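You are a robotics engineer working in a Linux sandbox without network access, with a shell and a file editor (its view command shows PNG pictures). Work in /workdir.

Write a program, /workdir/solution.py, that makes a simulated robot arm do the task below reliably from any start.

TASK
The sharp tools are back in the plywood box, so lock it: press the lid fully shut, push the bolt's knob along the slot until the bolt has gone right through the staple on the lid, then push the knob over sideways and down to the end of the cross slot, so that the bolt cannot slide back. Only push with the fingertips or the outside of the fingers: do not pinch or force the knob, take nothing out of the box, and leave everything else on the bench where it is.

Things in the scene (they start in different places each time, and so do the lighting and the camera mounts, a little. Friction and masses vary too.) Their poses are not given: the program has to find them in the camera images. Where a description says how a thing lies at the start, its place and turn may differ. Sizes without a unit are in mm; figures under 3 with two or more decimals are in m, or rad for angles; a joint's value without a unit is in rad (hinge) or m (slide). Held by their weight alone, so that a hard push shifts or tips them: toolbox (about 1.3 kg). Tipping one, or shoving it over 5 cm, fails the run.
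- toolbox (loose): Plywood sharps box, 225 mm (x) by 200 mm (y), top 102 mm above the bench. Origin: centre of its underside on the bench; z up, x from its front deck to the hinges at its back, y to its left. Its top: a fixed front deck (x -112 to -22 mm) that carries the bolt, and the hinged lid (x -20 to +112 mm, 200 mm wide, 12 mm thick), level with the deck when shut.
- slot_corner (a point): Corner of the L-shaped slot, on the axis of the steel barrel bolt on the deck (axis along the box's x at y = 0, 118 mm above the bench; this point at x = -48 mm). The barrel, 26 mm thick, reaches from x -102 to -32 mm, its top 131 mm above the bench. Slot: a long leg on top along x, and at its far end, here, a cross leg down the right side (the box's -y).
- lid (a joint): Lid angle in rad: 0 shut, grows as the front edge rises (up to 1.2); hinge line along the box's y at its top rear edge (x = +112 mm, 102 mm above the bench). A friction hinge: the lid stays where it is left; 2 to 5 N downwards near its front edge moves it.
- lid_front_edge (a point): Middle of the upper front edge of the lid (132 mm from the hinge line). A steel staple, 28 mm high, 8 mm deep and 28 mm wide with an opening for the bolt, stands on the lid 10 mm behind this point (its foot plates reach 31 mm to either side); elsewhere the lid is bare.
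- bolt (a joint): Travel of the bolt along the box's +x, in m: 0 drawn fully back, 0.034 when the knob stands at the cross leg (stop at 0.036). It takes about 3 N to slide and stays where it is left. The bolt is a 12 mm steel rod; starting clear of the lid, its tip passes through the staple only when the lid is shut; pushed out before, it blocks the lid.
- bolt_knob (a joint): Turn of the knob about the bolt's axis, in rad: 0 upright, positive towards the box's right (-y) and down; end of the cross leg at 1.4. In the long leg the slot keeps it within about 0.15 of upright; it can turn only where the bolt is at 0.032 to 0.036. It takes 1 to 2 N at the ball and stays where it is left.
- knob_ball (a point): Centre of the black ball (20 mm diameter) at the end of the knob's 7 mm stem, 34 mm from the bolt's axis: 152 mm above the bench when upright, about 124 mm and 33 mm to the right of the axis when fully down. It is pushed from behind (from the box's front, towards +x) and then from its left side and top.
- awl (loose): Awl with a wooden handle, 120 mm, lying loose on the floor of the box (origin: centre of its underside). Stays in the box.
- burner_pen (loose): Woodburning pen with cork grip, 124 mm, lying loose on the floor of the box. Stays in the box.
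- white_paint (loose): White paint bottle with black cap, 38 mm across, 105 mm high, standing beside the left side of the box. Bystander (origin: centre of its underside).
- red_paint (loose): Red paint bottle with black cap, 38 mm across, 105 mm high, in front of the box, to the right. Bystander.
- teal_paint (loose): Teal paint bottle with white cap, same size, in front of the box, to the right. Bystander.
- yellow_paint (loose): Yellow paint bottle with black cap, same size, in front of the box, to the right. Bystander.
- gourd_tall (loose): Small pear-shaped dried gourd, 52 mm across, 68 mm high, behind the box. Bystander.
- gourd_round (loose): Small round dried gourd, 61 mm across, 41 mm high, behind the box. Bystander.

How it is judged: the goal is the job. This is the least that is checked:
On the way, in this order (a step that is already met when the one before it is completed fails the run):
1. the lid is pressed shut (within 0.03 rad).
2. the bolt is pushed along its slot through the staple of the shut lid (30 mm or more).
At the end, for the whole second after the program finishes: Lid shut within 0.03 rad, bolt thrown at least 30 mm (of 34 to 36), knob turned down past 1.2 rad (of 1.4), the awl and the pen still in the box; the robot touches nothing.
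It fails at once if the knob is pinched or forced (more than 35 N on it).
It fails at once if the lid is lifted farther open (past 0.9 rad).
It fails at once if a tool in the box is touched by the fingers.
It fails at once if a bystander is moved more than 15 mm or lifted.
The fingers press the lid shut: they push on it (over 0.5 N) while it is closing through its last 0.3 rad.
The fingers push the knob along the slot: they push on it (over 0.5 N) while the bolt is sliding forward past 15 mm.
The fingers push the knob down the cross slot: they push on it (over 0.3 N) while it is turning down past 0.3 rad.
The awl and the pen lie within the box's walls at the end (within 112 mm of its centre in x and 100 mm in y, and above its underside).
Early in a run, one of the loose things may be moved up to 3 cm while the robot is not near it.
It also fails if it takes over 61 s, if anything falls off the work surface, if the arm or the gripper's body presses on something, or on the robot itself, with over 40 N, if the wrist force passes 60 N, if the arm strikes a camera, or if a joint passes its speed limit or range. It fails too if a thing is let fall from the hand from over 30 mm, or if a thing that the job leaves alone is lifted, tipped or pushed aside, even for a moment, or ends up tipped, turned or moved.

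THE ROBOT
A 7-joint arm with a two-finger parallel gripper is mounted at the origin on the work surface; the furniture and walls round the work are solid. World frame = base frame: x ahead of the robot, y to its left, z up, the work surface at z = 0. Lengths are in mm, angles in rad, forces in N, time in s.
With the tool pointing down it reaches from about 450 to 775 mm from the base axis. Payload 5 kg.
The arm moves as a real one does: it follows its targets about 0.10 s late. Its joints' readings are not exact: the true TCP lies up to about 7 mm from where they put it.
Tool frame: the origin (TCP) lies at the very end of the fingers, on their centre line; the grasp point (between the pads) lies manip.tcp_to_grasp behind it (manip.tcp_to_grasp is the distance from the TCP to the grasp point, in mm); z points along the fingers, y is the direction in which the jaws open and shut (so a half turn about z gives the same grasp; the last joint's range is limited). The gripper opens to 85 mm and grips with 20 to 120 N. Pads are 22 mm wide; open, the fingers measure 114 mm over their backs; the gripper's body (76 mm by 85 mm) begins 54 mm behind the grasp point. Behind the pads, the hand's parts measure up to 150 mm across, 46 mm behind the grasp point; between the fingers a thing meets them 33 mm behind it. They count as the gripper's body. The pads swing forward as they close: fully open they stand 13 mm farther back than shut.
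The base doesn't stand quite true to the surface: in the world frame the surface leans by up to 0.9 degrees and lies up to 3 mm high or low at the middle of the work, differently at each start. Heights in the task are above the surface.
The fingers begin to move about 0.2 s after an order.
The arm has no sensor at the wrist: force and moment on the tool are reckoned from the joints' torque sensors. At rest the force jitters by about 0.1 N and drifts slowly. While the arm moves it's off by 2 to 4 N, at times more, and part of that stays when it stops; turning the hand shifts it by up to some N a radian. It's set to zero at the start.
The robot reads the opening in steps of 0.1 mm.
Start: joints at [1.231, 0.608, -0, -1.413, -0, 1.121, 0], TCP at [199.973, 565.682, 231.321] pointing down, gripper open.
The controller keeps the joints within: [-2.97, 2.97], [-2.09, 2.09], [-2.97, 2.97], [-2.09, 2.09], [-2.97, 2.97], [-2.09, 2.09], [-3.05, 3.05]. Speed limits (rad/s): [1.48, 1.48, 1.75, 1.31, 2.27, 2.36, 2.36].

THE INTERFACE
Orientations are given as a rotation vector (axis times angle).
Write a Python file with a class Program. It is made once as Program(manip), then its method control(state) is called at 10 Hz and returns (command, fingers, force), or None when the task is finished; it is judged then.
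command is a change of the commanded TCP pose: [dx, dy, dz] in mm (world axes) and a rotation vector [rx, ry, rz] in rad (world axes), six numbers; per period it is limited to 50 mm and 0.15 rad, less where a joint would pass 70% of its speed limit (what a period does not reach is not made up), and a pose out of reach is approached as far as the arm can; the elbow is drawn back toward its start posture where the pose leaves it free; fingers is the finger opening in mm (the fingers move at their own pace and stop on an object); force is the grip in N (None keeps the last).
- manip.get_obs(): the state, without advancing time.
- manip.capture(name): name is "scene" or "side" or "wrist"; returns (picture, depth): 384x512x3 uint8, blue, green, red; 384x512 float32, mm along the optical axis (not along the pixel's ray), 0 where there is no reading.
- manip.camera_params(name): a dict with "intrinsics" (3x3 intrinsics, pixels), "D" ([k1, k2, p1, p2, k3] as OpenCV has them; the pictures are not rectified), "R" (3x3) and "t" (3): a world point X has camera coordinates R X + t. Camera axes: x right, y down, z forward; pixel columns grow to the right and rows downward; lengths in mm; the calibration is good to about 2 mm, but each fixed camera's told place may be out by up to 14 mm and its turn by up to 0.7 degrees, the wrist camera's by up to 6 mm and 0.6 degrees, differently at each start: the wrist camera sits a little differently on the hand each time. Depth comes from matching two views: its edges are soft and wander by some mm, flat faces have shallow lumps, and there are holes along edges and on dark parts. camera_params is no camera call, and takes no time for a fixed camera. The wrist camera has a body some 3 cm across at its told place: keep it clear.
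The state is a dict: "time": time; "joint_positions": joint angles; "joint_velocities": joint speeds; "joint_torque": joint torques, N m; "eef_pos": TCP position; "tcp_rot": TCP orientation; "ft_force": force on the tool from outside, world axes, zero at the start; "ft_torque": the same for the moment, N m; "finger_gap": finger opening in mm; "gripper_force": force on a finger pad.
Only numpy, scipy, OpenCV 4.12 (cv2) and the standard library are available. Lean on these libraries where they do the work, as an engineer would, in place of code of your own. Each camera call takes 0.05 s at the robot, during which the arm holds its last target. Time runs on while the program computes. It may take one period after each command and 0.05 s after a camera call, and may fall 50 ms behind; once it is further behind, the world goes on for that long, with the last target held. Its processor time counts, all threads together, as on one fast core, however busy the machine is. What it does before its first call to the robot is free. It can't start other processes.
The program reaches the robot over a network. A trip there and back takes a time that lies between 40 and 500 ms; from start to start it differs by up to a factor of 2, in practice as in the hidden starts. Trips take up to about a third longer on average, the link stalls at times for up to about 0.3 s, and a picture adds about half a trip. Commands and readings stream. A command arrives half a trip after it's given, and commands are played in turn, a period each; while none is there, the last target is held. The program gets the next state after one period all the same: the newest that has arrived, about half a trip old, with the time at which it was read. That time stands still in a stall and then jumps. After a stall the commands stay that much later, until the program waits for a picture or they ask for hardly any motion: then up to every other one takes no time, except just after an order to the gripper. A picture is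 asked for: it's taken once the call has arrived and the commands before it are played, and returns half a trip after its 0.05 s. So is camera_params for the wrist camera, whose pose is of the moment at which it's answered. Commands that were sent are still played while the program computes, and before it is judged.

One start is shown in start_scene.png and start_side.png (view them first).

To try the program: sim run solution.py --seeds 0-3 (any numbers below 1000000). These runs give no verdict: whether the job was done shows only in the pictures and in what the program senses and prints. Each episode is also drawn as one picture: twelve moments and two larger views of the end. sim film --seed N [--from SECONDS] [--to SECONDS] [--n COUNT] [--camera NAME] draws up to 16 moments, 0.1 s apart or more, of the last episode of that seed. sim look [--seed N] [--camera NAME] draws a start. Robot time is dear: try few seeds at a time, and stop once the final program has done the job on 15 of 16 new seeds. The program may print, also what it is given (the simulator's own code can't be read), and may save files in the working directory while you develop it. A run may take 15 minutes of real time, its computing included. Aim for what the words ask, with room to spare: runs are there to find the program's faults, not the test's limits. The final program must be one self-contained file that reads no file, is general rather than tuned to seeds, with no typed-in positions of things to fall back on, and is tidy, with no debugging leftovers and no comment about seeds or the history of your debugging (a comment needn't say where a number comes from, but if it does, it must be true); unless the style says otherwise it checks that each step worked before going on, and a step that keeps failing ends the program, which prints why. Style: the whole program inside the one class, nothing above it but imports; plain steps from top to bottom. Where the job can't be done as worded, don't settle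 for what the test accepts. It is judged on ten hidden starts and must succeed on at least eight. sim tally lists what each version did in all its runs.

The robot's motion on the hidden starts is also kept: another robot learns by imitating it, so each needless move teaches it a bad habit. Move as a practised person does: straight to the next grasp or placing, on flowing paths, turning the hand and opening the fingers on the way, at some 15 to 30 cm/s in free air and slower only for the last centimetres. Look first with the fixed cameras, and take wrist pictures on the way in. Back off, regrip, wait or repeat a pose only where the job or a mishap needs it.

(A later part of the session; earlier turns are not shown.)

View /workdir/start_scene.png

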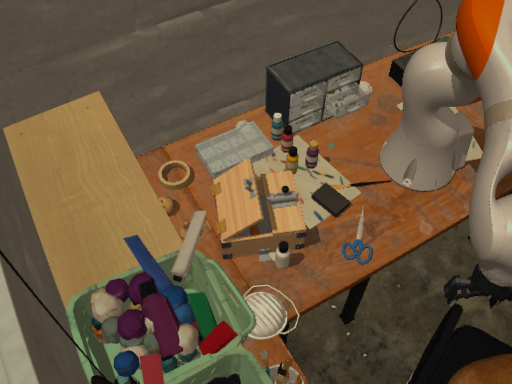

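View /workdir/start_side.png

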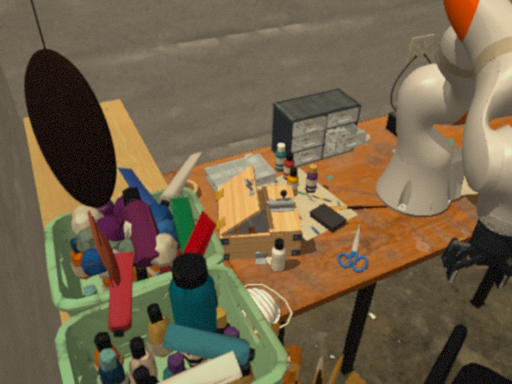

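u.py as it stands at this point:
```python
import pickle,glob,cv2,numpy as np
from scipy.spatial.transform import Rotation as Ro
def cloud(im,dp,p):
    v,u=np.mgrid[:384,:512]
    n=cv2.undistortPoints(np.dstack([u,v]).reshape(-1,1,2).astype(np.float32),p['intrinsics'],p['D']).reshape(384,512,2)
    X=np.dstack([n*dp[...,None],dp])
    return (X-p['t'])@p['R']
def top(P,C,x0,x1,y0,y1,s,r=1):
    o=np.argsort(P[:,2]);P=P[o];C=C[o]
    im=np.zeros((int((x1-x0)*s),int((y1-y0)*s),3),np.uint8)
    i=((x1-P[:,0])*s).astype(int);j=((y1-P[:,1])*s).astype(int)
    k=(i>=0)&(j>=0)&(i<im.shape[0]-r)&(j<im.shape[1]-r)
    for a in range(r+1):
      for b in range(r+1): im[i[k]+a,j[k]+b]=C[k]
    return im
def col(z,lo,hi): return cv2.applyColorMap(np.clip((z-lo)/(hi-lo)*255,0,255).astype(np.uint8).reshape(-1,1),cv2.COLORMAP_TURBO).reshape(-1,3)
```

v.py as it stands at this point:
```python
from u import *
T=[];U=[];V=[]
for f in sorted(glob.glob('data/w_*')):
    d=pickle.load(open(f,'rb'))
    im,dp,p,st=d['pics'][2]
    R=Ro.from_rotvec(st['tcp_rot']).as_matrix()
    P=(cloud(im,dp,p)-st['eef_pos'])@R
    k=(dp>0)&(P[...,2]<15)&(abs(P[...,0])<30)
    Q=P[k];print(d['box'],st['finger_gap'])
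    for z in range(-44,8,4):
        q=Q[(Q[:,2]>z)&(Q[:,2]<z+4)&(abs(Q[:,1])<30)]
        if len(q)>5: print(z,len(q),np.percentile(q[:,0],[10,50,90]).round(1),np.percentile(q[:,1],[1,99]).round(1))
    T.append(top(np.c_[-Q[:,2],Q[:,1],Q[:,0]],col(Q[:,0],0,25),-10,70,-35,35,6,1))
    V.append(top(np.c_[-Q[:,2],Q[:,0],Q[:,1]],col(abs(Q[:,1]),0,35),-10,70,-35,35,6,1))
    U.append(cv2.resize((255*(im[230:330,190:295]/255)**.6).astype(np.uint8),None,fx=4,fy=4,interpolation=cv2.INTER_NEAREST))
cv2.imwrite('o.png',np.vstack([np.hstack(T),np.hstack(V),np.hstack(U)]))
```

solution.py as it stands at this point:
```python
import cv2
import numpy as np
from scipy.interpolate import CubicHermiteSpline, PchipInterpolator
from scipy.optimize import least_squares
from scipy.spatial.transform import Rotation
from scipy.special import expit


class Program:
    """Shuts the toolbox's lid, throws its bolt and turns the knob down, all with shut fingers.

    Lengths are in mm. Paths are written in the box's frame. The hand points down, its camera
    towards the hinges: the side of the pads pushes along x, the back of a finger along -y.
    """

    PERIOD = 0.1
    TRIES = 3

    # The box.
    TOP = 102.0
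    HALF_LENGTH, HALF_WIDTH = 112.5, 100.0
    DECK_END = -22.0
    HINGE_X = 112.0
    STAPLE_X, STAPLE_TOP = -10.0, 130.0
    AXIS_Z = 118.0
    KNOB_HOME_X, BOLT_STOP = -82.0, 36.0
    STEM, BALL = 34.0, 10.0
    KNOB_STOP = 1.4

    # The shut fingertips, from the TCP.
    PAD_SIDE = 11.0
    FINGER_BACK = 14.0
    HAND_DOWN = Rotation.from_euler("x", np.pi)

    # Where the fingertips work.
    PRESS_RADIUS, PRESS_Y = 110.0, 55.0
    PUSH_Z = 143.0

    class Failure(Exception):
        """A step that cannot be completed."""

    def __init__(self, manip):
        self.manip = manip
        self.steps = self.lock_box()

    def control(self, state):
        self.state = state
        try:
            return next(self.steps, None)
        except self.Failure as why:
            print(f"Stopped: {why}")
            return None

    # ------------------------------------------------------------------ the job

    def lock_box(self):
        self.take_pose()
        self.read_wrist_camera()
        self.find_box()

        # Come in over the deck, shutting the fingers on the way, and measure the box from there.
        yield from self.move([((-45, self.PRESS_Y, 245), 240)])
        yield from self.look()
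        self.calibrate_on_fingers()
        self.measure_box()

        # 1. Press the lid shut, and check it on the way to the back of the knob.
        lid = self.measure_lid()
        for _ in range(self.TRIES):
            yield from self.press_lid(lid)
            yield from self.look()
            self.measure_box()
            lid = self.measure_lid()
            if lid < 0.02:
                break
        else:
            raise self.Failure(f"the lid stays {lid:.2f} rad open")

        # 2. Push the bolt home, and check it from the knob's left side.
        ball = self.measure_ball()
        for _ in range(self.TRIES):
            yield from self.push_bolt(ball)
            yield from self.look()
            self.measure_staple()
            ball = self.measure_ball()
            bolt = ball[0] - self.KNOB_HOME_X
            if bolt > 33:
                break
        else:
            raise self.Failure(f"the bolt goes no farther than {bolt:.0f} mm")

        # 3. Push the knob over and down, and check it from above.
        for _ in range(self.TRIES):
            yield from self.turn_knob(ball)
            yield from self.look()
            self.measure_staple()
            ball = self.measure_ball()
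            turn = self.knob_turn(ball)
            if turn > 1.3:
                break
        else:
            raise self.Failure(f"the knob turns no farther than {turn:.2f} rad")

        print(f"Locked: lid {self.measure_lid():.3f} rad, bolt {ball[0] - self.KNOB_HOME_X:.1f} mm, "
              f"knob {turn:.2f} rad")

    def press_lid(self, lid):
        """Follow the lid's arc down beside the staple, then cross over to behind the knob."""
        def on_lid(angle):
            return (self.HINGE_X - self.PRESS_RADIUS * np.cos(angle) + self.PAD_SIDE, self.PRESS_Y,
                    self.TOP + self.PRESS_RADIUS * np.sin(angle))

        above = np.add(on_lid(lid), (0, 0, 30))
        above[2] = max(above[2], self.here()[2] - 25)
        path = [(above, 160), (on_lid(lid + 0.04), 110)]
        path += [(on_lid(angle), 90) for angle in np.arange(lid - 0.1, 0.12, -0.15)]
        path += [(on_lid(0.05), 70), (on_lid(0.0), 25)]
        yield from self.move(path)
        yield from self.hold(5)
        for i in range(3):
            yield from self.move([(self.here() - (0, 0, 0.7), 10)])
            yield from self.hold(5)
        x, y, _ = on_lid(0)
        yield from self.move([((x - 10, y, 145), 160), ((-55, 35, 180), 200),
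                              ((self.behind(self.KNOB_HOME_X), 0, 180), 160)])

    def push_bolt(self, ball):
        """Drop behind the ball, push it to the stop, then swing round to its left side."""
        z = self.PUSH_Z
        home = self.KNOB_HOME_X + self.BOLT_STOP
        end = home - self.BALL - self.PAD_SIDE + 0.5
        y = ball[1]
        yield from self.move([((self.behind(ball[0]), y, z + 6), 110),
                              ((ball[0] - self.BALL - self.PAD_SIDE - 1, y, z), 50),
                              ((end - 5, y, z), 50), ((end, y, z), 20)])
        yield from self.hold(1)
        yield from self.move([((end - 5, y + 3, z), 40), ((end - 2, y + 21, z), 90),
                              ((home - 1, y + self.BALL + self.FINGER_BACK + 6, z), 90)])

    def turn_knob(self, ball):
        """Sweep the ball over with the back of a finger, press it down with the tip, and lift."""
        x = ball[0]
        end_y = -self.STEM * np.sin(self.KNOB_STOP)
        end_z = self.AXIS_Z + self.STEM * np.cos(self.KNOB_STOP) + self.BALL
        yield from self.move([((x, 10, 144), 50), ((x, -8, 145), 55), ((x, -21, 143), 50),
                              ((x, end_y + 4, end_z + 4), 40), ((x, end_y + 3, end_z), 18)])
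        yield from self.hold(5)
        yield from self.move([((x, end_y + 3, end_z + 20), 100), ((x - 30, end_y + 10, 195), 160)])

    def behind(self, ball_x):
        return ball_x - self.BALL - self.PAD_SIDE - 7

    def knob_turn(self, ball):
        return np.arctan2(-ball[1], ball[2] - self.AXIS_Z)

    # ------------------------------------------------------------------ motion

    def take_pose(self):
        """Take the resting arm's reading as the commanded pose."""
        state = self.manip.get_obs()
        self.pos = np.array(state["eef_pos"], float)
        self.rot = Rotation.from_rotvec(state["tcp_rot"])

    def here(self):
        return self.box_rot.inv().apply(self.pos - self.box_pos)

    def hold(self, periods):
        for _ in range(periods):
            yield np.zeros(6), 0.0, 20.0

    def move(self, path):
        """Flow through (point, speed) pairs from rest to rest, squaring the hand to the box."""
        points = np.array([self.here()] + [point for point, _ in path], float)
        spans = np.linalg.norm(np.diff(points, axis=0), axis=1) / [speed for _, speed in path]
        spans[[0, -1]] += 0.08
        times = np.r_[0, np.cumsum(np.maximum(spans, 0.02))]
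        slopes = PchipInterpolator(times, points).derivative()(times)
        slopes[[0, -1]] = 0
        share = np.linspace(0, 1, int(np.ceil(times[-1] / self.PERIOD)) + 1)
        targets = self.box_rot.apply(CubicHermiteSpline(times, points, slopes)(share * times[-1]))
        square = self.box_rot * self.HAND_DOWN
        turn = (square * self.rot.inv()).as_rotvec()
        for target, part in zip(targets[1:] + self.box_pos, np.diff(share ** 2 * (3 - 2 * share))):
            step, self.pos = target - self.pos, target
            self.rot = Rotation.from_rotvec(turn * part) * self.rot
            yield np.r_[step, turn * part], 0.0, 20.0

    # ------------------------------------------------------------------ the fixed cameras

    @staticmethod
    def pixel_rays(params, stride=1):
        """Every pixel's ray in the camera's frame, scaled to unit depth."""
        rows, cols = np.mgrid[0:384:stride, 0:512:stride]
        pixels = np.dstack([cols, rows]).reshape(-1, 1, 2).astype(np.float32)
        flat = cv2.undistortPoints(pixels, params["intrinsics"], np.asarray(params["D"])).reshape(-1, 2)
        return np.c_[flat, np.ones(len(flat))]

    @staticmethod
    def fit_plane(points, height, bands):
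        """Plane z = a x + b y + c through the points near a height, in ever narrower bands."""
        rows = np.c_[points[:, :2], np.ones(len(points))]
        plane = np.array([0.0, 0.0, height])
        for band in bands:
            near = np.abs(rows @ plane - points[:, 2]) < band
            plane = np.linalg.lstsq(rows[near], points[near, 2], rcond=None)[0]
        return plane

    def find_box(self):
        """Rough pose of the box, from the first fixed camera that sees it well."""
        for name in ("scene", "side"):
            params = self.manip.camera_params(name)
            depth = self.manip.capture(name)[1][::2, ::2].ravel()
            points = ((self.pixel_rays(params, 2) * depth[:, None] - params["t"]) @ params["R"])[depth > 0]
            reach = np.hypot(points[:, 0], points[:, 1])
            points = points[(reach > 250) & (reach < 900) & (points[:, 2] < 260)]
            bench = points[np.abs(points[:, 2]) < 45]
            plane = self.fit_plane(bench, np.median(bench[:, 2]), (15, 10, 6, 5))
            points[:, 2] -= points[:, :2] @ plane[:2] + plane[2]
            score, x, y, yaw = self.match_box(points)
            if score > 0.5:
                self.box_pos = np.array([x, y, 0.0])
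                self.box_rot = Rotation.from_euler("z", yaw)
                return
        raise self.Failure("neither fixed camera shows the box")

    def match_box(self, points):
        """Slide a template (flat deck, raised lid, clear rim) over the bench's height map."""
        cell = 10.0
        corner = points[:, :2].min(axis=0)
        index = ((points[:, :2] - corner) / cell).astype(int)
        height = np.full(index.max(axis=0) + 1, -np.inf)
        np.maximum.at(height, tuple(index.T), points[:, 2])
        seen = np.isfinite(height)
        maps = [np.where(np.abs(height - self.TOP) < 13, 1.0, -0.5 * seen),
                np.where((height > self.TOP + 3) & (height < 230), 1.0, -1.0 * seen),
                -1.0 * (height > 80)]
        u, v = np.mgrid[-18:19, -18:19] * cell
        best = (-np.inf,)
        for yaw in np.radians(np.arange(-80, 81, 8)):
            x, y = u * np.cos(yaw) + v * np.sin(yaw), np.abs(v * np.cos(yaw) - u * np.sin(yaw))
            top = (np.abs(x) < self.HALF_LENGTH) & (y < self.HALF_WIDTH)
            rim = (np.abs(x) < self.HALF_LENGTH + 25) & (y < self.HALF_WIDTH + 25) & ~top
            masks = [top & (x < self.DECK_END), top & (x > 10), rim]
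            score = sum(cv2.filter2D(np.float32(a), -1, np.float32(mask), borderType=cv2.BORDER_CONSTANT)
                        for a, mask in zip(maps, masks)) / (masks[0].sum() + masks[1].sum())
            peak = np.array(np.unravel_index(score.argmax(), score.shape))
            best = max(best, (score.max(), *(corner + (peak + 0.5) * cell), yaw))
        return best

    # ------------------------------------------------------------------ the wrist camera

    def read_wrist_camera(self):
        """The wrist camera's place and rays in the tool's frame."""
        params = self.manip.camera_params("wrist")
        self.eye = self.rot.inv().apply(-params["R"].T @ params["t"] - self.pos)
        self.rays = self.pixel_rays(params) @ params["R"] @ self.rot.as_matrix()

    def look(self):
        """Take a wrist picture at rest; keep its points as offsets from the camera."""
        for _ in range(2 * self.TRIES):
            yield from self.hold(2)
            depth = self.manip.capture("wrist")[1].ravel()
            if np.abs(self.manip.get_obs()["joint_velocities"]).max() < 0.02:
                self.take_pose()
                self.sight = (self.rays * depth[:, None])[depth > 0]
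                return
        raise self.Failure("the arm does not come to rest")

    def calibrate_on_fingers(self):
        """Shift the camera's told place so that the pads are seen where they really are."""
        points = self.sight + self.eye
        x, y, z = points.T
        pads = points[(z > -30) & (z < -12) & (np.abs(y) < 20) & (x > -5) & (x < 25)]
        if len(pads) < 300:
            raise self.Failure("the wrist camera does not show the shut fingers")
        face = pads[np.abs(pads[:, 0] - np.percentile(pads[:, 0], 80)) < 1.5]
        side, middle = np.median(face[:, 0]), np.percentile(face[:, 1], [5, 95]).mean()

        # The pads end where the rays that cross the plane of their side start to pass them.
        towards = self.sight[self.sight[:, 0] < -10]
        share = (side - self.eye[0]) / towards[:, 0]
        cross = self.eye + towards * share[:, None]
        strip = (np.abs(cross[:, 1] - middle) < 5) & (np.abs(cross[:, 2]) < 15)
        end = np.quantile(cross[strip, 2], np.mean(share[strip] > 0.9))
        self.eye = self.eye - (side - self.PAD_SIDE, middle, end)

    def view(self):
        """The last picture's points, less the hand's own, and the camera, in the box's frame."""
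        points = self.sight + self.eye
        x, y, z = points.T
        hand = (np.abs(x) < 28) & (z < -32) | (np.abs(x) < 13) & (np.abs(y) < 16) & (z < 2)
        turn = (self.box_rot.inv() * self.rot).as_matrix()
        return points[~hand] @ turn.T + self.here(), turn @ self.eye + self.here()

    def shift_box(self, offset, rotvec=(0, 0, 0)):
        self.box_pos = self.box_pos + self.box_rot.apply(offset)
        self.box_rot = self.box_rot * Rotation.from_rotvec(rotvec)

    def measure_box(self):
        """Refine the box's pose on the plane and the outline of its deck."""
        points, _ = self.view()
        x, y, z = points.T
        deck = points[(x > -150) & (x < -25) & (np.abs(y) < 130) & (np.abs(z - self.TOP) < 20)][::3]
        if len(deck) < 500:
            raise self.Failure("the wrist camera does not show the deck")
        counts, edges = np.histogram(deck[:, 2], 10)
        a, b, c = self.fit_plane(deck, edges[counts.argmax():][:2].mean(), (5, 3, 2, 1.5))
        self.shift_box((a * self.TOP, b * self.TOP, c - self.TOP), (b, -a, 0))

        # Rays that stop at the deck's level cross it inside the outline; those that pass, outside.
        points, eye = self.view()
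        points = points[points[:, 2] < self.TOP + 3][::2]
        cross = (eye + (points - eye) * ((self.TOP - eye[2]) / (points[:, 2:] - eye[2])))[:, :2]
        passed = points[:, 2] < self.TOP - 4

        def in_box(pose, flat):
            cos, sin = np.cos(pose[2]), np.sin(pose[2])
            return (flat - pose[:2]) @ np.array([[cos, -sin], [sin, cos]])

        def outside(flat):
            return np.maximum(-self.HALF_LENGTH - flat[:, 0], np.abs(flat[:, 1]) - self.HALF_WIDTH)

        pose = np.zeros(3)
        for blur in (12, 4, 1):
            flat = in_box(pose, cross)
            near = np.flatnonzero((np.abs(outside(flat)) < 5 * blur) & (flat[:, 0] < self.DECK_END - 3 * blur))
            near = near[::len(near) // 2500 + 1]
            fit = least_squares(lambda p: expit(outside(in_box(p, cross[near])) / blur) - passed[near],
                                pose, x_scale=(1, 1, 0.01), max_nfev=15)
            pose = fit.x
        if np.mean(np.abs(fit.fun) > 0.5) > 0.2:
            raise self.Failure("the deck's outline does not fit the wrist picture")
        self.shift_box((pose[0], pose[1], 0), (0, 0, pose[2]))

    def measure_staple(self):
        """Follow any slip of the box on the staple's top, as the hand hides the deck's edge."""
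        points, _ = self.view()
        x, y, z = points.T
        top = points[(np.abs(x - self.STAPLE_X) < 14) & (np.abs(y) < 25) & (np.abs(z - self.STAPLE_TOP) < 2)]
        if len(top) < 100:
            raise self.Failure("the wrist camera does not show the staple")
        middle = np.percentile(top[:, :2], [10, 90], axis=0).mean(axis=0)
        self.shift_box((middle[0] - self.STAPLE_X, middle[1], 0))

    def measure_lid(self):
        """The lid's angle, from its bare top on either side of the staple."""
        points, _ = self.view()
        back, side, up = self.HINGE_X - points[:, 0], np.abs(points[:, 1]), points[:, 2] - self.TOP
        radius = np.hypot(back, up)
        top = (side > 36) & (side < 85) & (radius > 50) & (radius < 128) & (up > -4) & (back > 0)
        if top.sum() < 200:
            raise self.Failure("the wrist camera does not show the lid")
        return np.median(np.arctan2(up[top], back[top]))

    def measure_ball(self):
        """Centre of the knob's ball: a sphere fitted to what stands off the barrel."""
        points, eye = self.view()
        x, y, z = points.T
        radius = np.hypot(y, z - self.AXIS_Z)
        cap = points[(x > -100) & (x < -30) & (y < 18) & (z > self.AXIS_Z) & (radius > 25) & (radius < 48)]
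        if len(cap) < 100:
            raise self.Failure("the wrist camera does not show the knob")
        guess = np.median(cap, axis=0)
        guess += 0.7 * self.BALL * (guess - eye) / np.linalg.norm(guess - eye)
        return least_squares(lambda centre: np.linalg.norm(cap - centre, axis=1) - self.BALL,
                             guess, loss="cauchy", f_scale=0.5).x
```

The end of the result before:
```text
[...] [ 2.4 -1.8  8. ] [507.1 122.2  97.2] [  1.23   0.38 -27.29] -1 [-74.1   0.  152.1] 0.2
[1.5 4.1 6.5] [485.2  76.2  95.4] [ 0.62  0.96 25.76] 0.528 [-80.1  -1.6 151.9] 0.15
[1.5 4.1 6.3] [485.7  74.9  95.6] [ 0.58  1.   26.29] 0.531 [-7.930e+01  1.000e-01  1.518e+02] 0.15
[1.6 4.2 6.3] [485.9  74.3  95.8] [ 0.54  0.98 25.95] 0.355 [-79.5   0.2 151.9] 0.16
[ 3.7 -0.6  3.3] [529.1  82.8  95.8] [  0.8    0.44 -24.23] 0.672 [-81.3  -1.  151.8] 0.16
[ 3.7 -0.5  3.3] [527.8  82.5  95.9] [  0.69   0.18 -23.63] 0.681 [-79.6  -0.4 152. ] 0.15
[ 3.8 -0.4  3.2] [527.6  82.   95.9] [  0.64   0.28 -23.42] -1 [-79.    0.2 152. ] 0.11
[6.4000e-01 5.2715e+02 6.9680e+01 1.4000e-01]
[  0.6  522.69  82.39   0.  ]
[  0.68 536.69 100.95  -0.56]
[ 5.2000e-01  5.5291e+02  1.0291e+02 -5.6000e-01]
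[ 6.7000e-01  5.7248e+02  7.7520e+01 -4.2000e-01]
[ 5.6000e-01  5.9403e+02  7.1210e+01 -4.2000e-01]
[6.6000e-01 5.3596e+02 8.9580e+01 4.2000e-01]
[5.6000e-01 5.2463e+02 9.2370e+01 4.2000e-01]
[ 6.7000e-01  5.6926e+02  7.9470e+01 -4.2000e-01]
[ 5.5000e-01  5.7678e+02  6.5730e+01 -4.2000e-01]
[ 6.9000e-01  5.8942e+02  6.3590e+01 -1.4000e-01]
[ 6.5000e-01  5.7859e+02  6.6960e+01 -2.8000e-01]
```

```bash
cd /workdir; python3 - <<'E'
s=open('solution.py').read()
a=s.index("        path += [(on_lid(0.05), 70)");b=s.index("        x, y, _ = on_lid(0)")
s=s[:a]+'''        path += [(on_lid(0.08), 50)]
        yield from self.move(path)
        yield from self.hold(6)
        f0=self.state['ft_force'].copy()
        for i in range(14):
            yield from self.move([(self.here() - (0, 0, 1), 10)])
            yield from self.hold(5)
            f=self.state['ft_force']-f0
            print('z %.1f act %.2f'%(self.here()[2],self.box_rot.inv().apply(self.state['eef_pos']-self.box_pos)[2]),f.round(1),self.state['finger_gap'],end=';')
            if f[2]>12: break
'''+s[b:]
s=s.replace("        # 2. Push the bolt","        self.measure_ball();return\n        # 2. Push the bolt")
open('ex.py','w').write(s+open('wrap.txt').read())
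E
sim run ex.py --seeds 0-3
```

```text
seed 0: ran (5.82 s, 0.07 s of it while the program computed)
  peaks (forces smoothed over 0.04 s; joint_speed as a share of its limit): {'wrist_N': 1.98, 'joint_speed': 0.3}
  printed:
    Stopped: the arm does not come to rest
    data/r_1799221406017.pkl match_box [0.63, 536.06, 95.55, -0.42] 
     q4min -1.71
seed 1: ran (5.81 s)
  peaks (forces smoothed over 0.04 s; joint_speed as a share of its limit): {'wrist_N': 4.73, 'joint_speed': 0.34}
  printed:
    Stopped: the arm does not come to rest
    data/r_1799221407382.pkl match_box [0.66, 534.08, 93.52, 0.42] 
     q4min -1.83
seed 2: ran (6.07 s, 0.1 s of it while the program computed)
  peaks (forces smoothed over 0.04 s; joint_speed as a share of its limit): {'wrist_N': 1.2, 'joint_speed': 0.32}
  printed:
    Stopped: the arm does not come to rest
    data/r_1799221410683.pkl match_box [0.68, 570.91, 74.18, -0.42] 
     q4min -1.68
seed 3: ran (5.71 s)
  peaks (forces smoothed over 0.04 s; joint_speed as a share of its limit): {'wrist_N': 1.27, 'joint_speed': 0.34}
  printed:
    Stopped: the arm does not come to rest
    data/r_1799221406950.pkl match_box [0.66, 531.97, 71.87, 0.14] 
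     q4min -1.82
seed 0 drawn, picture: /workdir/pics/film_14_0.png
seed 1 drawn, picture: /workdir/pics/film_14_1.png
seed 2 drawn, picture: /workdir/pics/film_14_2.png
seed 3 drawn, picture: /workdir/pics/film_14_3.png
4 run
```

```bash
cd /workdir; cat > v.py <<'E'
from u import *
import sys
np.set_printoptions(suppress=True,linewidth=200)
d=pickle.load(open(sys.argv[1],'rb'))
for st,h,bp,br in d['L'][int(sys.argv[2]):]:
    print('%.2f'%st['time'],h.round(1),br.inv().apply(st['eef_pos']-bp).round(1),br.inv().apply(st['ft_force']).round(1),np.abs(st['joint_velocities']).max().round(3),st['finger_gap'])
E
python3 v.py data/r_1799221406017.pkl 25
```

```text
2.72 [-45.  55. 245.] [-45.2  55.1 245. ] [ 6.2 -3.7 -1.6] 0.114 0.0
2.98 [-45.  55. 245.] [-45.  55. 245.] [ 6.  -3.7 -1.4] 0.034 0.0
3.08 [-45.  55. 245.] [-45.  55. 245.] [ 6.2 -3.7 -1.6] 0.098 0.0
3.29 [-45.  55. 245.] [-45.  55. 245.] [ 6.1 -3.8 -1.5] 0.026 0.0
3.40 [-45.  55. 245.] [-45.  55. 245.] [ 6.2 -3.8 -1.4] 0.092 0.0
3.62 [-45.  55. 245.] [-45.  55. 245.] [ 6.  -3.8 -1.4] 0.023 0.0
3.73 [-45.  55. 245.] [-45.  55. 245.] [ 5.9 -3.9 -1.5] 0.086 0.0
3.95 [-45.  55. 245.] [-45.  55. 245.] [ 6.  -3.8 -1.5] 0.028 0.0
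4.04 [-45.  55. 245.] [-45.  55. 245.] [ 6.  -3.7 -1.4] 0.079 0.0
4.26 [-45.  55. 245.] [-45.  55. 245.] [ 6.2 -3.7 -1.4] 0.009 0.0
4.36 [-45.  55. 245.] [-45.  55. 245.] [ 6.  -3.6 -1.6] 0.07 0.0
```

```bash
cd /workdir; python3 - <<'E'
for fn in ('solution.py','ex.py'):
    s=open(fn).read()
    s=s.replace('''            if np.abs(self.manip.get_obs()["joint_velocities"]).max() < 0.02:
                self.take_pose()
''','''            expected = self.pos
            self.take_pose()
            if np.linalg.norm(self.pos - expected) < 0.5:
''')
    open(fn,'w').write(s)
E
sim run ex.py --seeds 0-3
```

```text
seed 0: ran (10.08 s, 0.23 s of it while the program computed)
  peaks (forces smoothed over 0.04 s; joint_speed as a share of its limit): {'wrist_N': 16.8, 'joint_speed': 0.42}
  printed:
    z 109.8 act 109.86 [ 0.1  0.4 -0.3] 0.0;z 108.8 act 109.27 [-4.5 -0.3 14.7] 0.0;data/r_1799221450840.pkl match_box [0.63, 536.06, 95.55, -0.42] | 
     t2.9 d0.02 | calibrate_on_fingers [2.46, -1.67, 7.86] | box [13.07, 13.21, -4.96, 1.14, 0.66, -3.19] | lid 0.691 | 
     t8.7 d0.03 | box [0.15, -0.85, 0.77, 0.0, -0.04, -0.35] | lid -0.0 | ball [-74.49, 0.19, 151.88] 
     q4min -1.86
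seed 1: ran (10.54 s, 0.28 s of it while the program computed)
  peaks (forces smoothed over 0.04 s; joint_speed as a share of its limit): {'wrist_N': 39.58, 'joint_speed': 0.38}
  printed:
    z 109.8 act 109.86 [-0.4 -0.1  0.1] 0.0;z 108.8 act 109.08 [-2.4 -0.7  9.1] 0.0;z 107.8 act 108.73 [-9.8 -2.9 37.5] 0.0;data/r_1799221452772.pkl match_box [0.66, 534.08, 93.52, 0.42] | 
     t2.9 d0.01 | calibrate_on_fingers [1.46, 4.07, 7.43] | box [-1.64, 2.83, -7.7, 0.77, 0.88, 2.01] | lid 0.528 | 
     t9.1 d0.01 | box [-0.51, -0.55, 0.62, -0.07, -0.05, -0.05] | lid 0.001 | ball [-79.15, -0.02, 151.84] 
     q4min -1.96
seed 2: ran (11.69 s, 0.26 s of it while the program computed)
  peaks (forces smoothed over 0.04 s; joint_speed as a share of its limit): {'wrist_N': 20.32, 'joint_speed': 0.46}
  printed:
    z 109.8 act 109.84 [ 0.6 -0.3 -0.2] 0.0;z 108.8 act 108.84 [ 0.5 -0.1 -0.1] 0.0;z 107.8 act 107.84 [ 0.5 -0.3 -0.4] 0.0;z 106.8 act 107.41 [-5.6 -1.1 18.2] 0.0;data/r_1799221454012.pkl match_box [0.68, 570.91, 74.18, -0.42] | 
     t3.1 d0.03 | calibrate_on_fingers [3.76, -0.5, 3.17] | box [7.3, -9.74, -6.21, 0.65, 0.37, 0.65] | lid 0.677 | 
     t10.3 d0.04 | box [0.07, -0.77, 0.45, -0.05, 0.07, -0.08] | lid 0.0 | ball [-79.35, 0.23, 151.95] 
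     q4min -1.83
seed 3: ran (11.4 s, 0.21 s of it while the program computed)
  peaks (forces smoothed over 0.04 s; joint_speed as a share of its limit): {'wrist_N': 37.26, 'joint_speed': 0.41}
  printed:
    z 109.8 act 109.87 [ 0.2  0.1 -0. ] -0.0;z 108.8 act 108.87 [0.3 0.5 0.8] -0.0;z 107.8 act 108.02 [-1.6 -0.1  6.8] 0.0;z 106.8 act 107.66 [-9.7 -2.1 35.4] 0.0;data/r_1799221453335.pkl match_box [0.66, 531.97, 71.87, 0.14] | 
     t2.8 d0.02 | calibrate_on_fingers [-0.92, 0.14, 6.85] | box [-5.85, 12.92, -9.85, 0.76, -0.51, -3.22] | lid 0.626 | 
     t10.0 d0.03 | box [-0.33, -1.35, 0.79, -0.02, -0.09, 0.02] | lid 0.0 | ball [-76.09, 0.07, 152.12] 
     q4min -2.03
seed 0 drawn, picture: /workdir/pics/film_18_0.png
seed 1 drawn, picture: /workdir/pics/film_18_1.png
seed 2 drawn, picture: /workdir/pics/film_18_2.png
seed 3 drawn, picture: /workdir/pics/film_18_3.png
4 run
```

```bash
cd /workdir; cat > v2.py <<'E'
from u import *
T=[]
for f,c in (('1799221450840',109.28),('1799221452772',109.1),('1799221454012',107.42),('1799221453335',108.03)):
    d=pickle.load(open('data/r_%s.pkl'%f,'rb'))
    for p in d['pics']:
        Q=p['sight']+d['pics'][1]['eye']-[0,0,c-102]
        k=(abs(Q[:,0])<30)&(abs(Q[:,1])<45)&(Q[:,2]<-30)&(Q[:,2]>-75);Q=Q[k]
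        T.append(top(np.c_[Q[:,0],Q[:,1],-Q[:,2]],col(Q[:,2],-68,-48),-25,25,-45,45,9,1))
        print([round(float(np.median(Q[(Q[:,0]>-5)&(Q[:,0]<4)&(abs(Q[:,1])>a)&(abs(Q[:,1])<b),2])),2) for a,b in((16,20),(20,24),(22,26),(24,28),(20,30),(28,32))])
cv2.imwrite('o.png',np.vstack([np.hstack(T[0:4:2]),np.hstack(T[4::2])]))
E
python3 v2.py
```

View /workdir/o.png

```text
[-39.43, -57.04, -57.75, -57.84, -57.48, -56.61]
[-37.64, -57.04, -57.73, -57.84, -57.51, -56.79]
[-55.74, -56.55, -57.19, -57.3, -56.93, -56.33]
[-55.59, -56.44, -57.2, -57.32, -56.88, -56.22]
[-56.47, -57.41, -57.97, -58.08, -57.7, -57.11]
[-56.64, -57.5, -58.0, -58.01, -57.7, -57.08]
[-56.84, -57.45, -57.96, -58.17, -57.83, -57.26]
[-56.32, -57.4, -57.97, -58.24, -57.82, -57.21]
```

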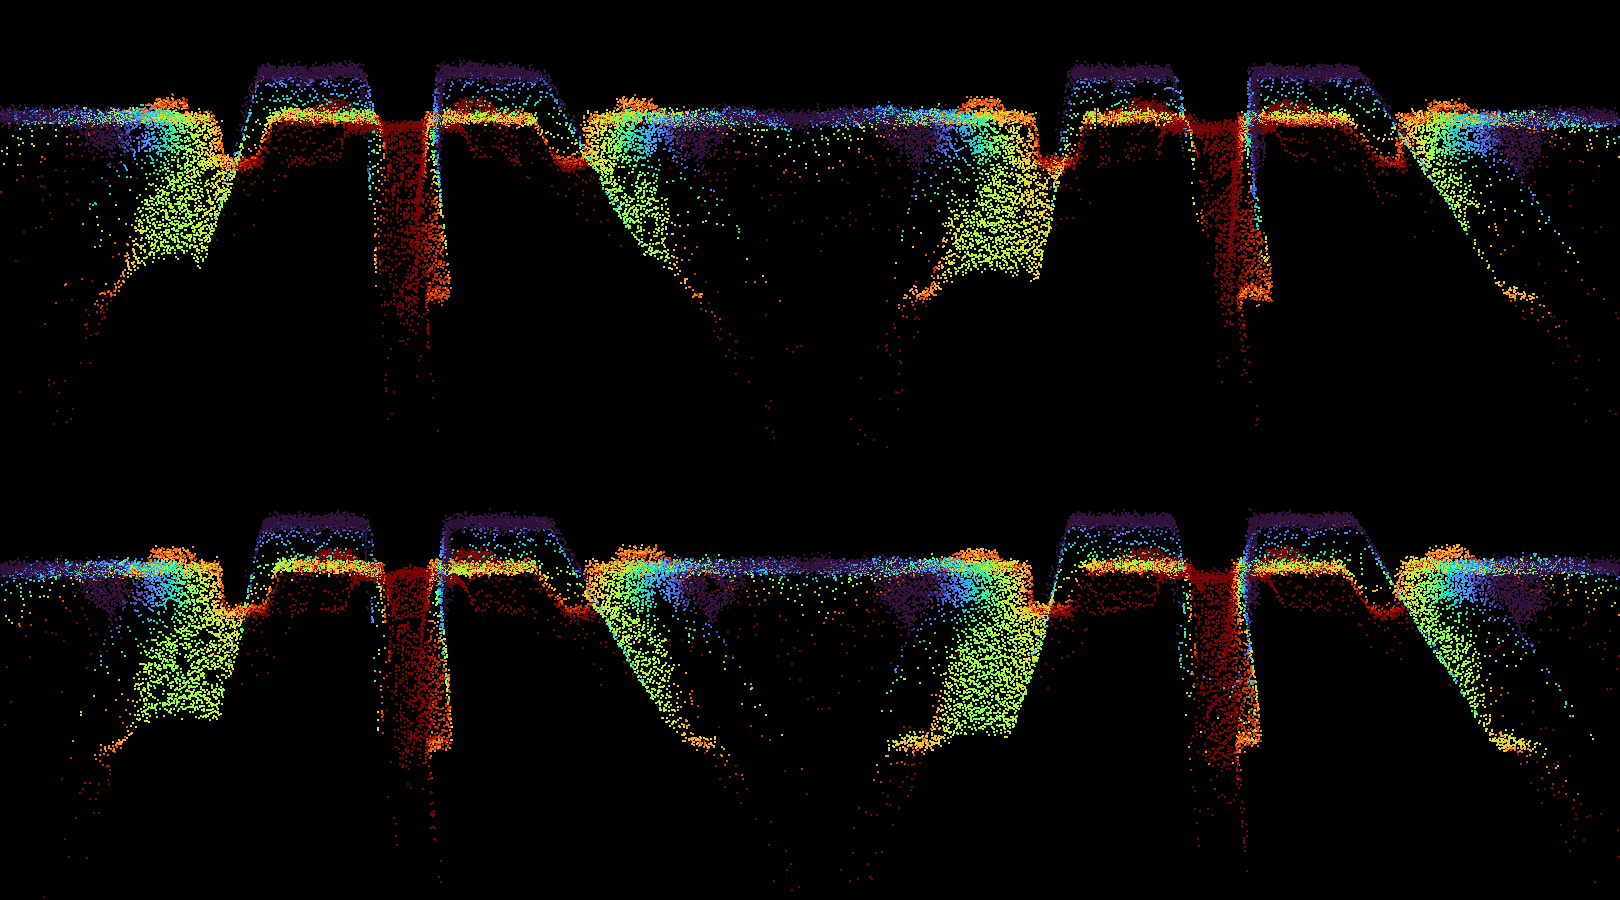

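```bash
cd /workdir; python3 - <<'E'
s=open('solution.py').read()
def rep(a,b,c=None):
    global s
    i=s.index(a); j=s.index(c,i) if c else i+len(a)
    s=s[:i]+b+s[j:]
rep("        # The pads end where",'''        # The flat ledges of the finger links face the camera, and so give the height.
        beside = np.abs(y - middle)
        ledges = z[(np.abs(x - side + self.PAD_SIDE) < 4.5) & (beside > 22) & (beside < 28)
                   & (np.abs(z + self.LEDGE) < 12)]
        if len(ledges) < 50:
            raise self.Failure("the wrist camera does not show the finger links")
        self.eye = self.eye - (side - self.PAD_SIDE, middle, np.median(ledges) + self.LEDGE)

''',"    def view(")
rep("    FINGER_BACK = 14.0\n","    FINGER_BACK = 14.0\n    LEDGE = 57.8\n")
rep("        path += [(on_lid(0.05), 70)",'''        path += [(on_lid(0.05), 70), (np.add(on_lid(0), (0, 0, 0.9)), 30)]
        yield from self.move(path)
        yield from self.seat(lead=0.55, force=6)
''',"        x, y, _ = on_lid(0)")
rep("((x, end_y + 3, end_z), 18)])\n        yield from self.hold(5)","((x, end_y + 3, end_z + 0.9), 20)])\n        yield from self.seat(lead=0.45, force=4)")
rep("        square = self.box_rot",'''        square = self.lean(self.pos) * self.box_rot * self.HAND_DOWN
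        turn = (self.rot.inv() * square).as_rotvec()
        upright = self.lean(self.pos).inv() * self.rot
        for target, done in zip(targets[1:] + self.box_pos, share[1:] ** 2 * (3 - 2 * share[1:])):
            yield self.command(target, self.lean(target) * upright * Rotation.from_rotvec(turn * done))

    @staticmethod
    def lean(pos):
        """Near the base the hand leans outwards, which keeps the elbow off its limit."""
        reach = np.hypot(pos[0], pos[1])
        angle = np.clip((440 - reach) / 300, 0, 0.2)
        return Rotation.from_rotvec(np.array([-pos[1], pos[0], 0]) * angle / reach)

    def seat(self, lead, force):
        """Ease down until the force rises. The arm is stiff (some 30 N/mm) and its readings come
        late, so the target is never more than `lead` below the last reading: that caps the force."""
        start = self.state["ft_force"][2]
        for _ in range(30):
            if self.state["ft_force"][2] - start > force:
                return
            drop = max(self.pos[2] - (self.state["eef_pos"][2] - lead), 0)
            yield self.command(self.pos - (0, 0, drop), self.rot)

''',"    # ------------------------------------------------------------------ the fixed")
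rep("    def hold(self",'''    def command(self, pos, rot):
        """The order that takes the commanded pose to a new one, fingers shut."""
        change = np.r_[pos - self.pos, (rot * self.rot.inv()).as_rotvec()]
        self.pos, self.rot = pos, rot
        return change, 0.0, 20.0

    def hold(self, periods):
        for _ in range(periods):
            yield self.command(self.pos, self.rot)

''',"    def move(")
open('solution.py','w').write(s)
E
cat solution.py wrap.txt > dev.py; sim run dev.py --seeds 0-3
```

```text
seed 0: ran (15.27 s, 0.18 s of it while the program computed)
  peaks (forces smoothed over 0.04 s; joint_speed as a share of its limit): {'wrist_N': 11.31, 'joint_speed': 0.43}
  printed:
    Locked: lid 0.006 rad, bolt 35.6 mm, knob 1.38 rad
    data/r_1799221558131.pkl match_box [0.63, 536.06, 95.55, -0.42] | 
     t2.8 d0.02 | calibrate_on_fingers [2.46, -1.63, 0.48] | box [13.1, 13.76, 2.42, 1.14, 0.7, -3.2] | lid 0.691 | 
     t7.5 d0.04 | box [-0.23, -1.44, 0.74, -0.0, -0.05, -0.32] | lid -0.0 | ball [-74.11, 0.11, 151.97] | 
     t10.2 d0.05 | staple [-0.52, 0.38, 0.0, 0.0, 0.0, 0.0] | ball [-46.07, -0.76, 152.18] | 
     t13.9 d0.05 | staple [-0.19, -0.72, -0.0, 0.0, 0.0, 0.0] | ball [-46.39, -32.43, 124.37] | lid 0.006 
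     q4min -1.86
seed 1: ran (15.77 s, 0.08 s of it while the program computed)
  peaks (forces smoothed over 0.04 s; joint_speed as a share of its limit): {'wrist_N': 13.32, 'joint_speed': 0.38}
  printed:
    Locked: lid 0.004 rad, bolt 36.1 mm, knob 1.39 rad
    data/r_1799221560798.pkl match_box [0.66, 534.08, 93.52, 0.42] | 
     t2.8 d0.00 | calibrate_on_fingers [1.62, 4.03, -0.24] | box [-0.98, 2.91, -0.06, 0.75, 0.88, 1.52] | lid 0.526 | 
     t7.7 d0.02 | box [-0.77, -0.77, 0.6, -0.04, -0.04, 0.36] | lid 0.0 | ball [-79.32, 0.15, 151.92] | 
     t10.4 d0.03 | staple [-0.51, 0.13, 0.0, 0.0, 0.0, 0.0] | ball [-46.17, 0.05, 151.98] | 
     t14.4 d0.04 | staple [-0.26, -0.06, -0.0, 0.0, 0.0, 0.0] | ball [-45.86, -33.13, 124.15] | lid 0.004 
     q4min -1.97
seed 2: ran (16.37 s, 0.17 s of it while the program computed)
  peaks (forces smoothed over 0.04 s; joint_speed as a share of its limit): {'wrist_N': 11.99, 'joint_speed': 0.46}
  printed:
    Locked: lid 0.003 rad, bolt 35.8 mm, knob 1.39 rad
    data/r_1799221558719.pkl match_box [0.68, 570.91, 74.18, -0.42] | 
     t3.0 d0.01 | calibrate_on_fingers [3.83, -0.51, -2.14] | box [7.23, -9.47, -0.86, 0.64, 0.43, 0.68] | lid 0.679 | 
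     t8.2 d0.04 | box [0.12, -1.14, 0.36, -0.06, 0.0, -0.17] | lid 0.0 | ball [-79.28, 0.14, 151.91] | 
     t11.0 d0.05 | staple [-0.44, 1.25, 0.0, 0.0, 0.0, 0.0] | ball [-46.38, -0.6, 152.47] | 
     t15.1 d0.06 | staple [-0.11, -1.05, -0.0, 0.0, 0.0, 0.0] | ball [-46.17, -32.81, 123.83] | lid 0.003 
     q4min -1.85
seed 3: ran (15.19 s, 0.24 s of it while the program computed)
  peaks (forces smoothed over 0.04 s; joint_speed as a share of its limit): {'wrist_N': 11.37, 'joint_speed': 0.42}
  printed:
    Locked: lid 0.005 rad, bolt 35.6 mm, knob 1.39 rad
    data/r_1799221559183.pkl match_box [0.66, 531.97, 71.87, 0.14] | 
     t2.8 d0.02 | calibrate_on_fingers [-0.92, 0.14, 1.09] | box [-5.82, 12.88, -4.1, 0.75, -0.47, -3.21] | lid 0.626 | 
     t7.4 d0.02 | box [-0.58, -1.07, 0.72, -0.0, -0.09, 0.17] | lid -0.0 | ball [-76.38, -0.0, 152.12] | 
     t10.2 d0.02 | staple [-0.7, 0.35, 0.0, 0.0, 0.0, 0.0] | ball [-46.13, -0.46, 152.29] | 
     t13.9 d0.07 | staple [0.31, 0.15, -0.0, 0.0, 0.0, 0.0] | ball [-46.45, -33.6, 124.02] | lid 0.005 
     q4min -2.00
seed 0 drawn, picture: /workdir/pics/film_22_0.png
seed 1 drawn, picture: /workdir/pics/film_22_1.png
seed 2 drawn, picture: /workdir/pics/film_22_2.png
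seed 3 drawn, picture: /workdir/pics/film_22_3.png
4 run
```

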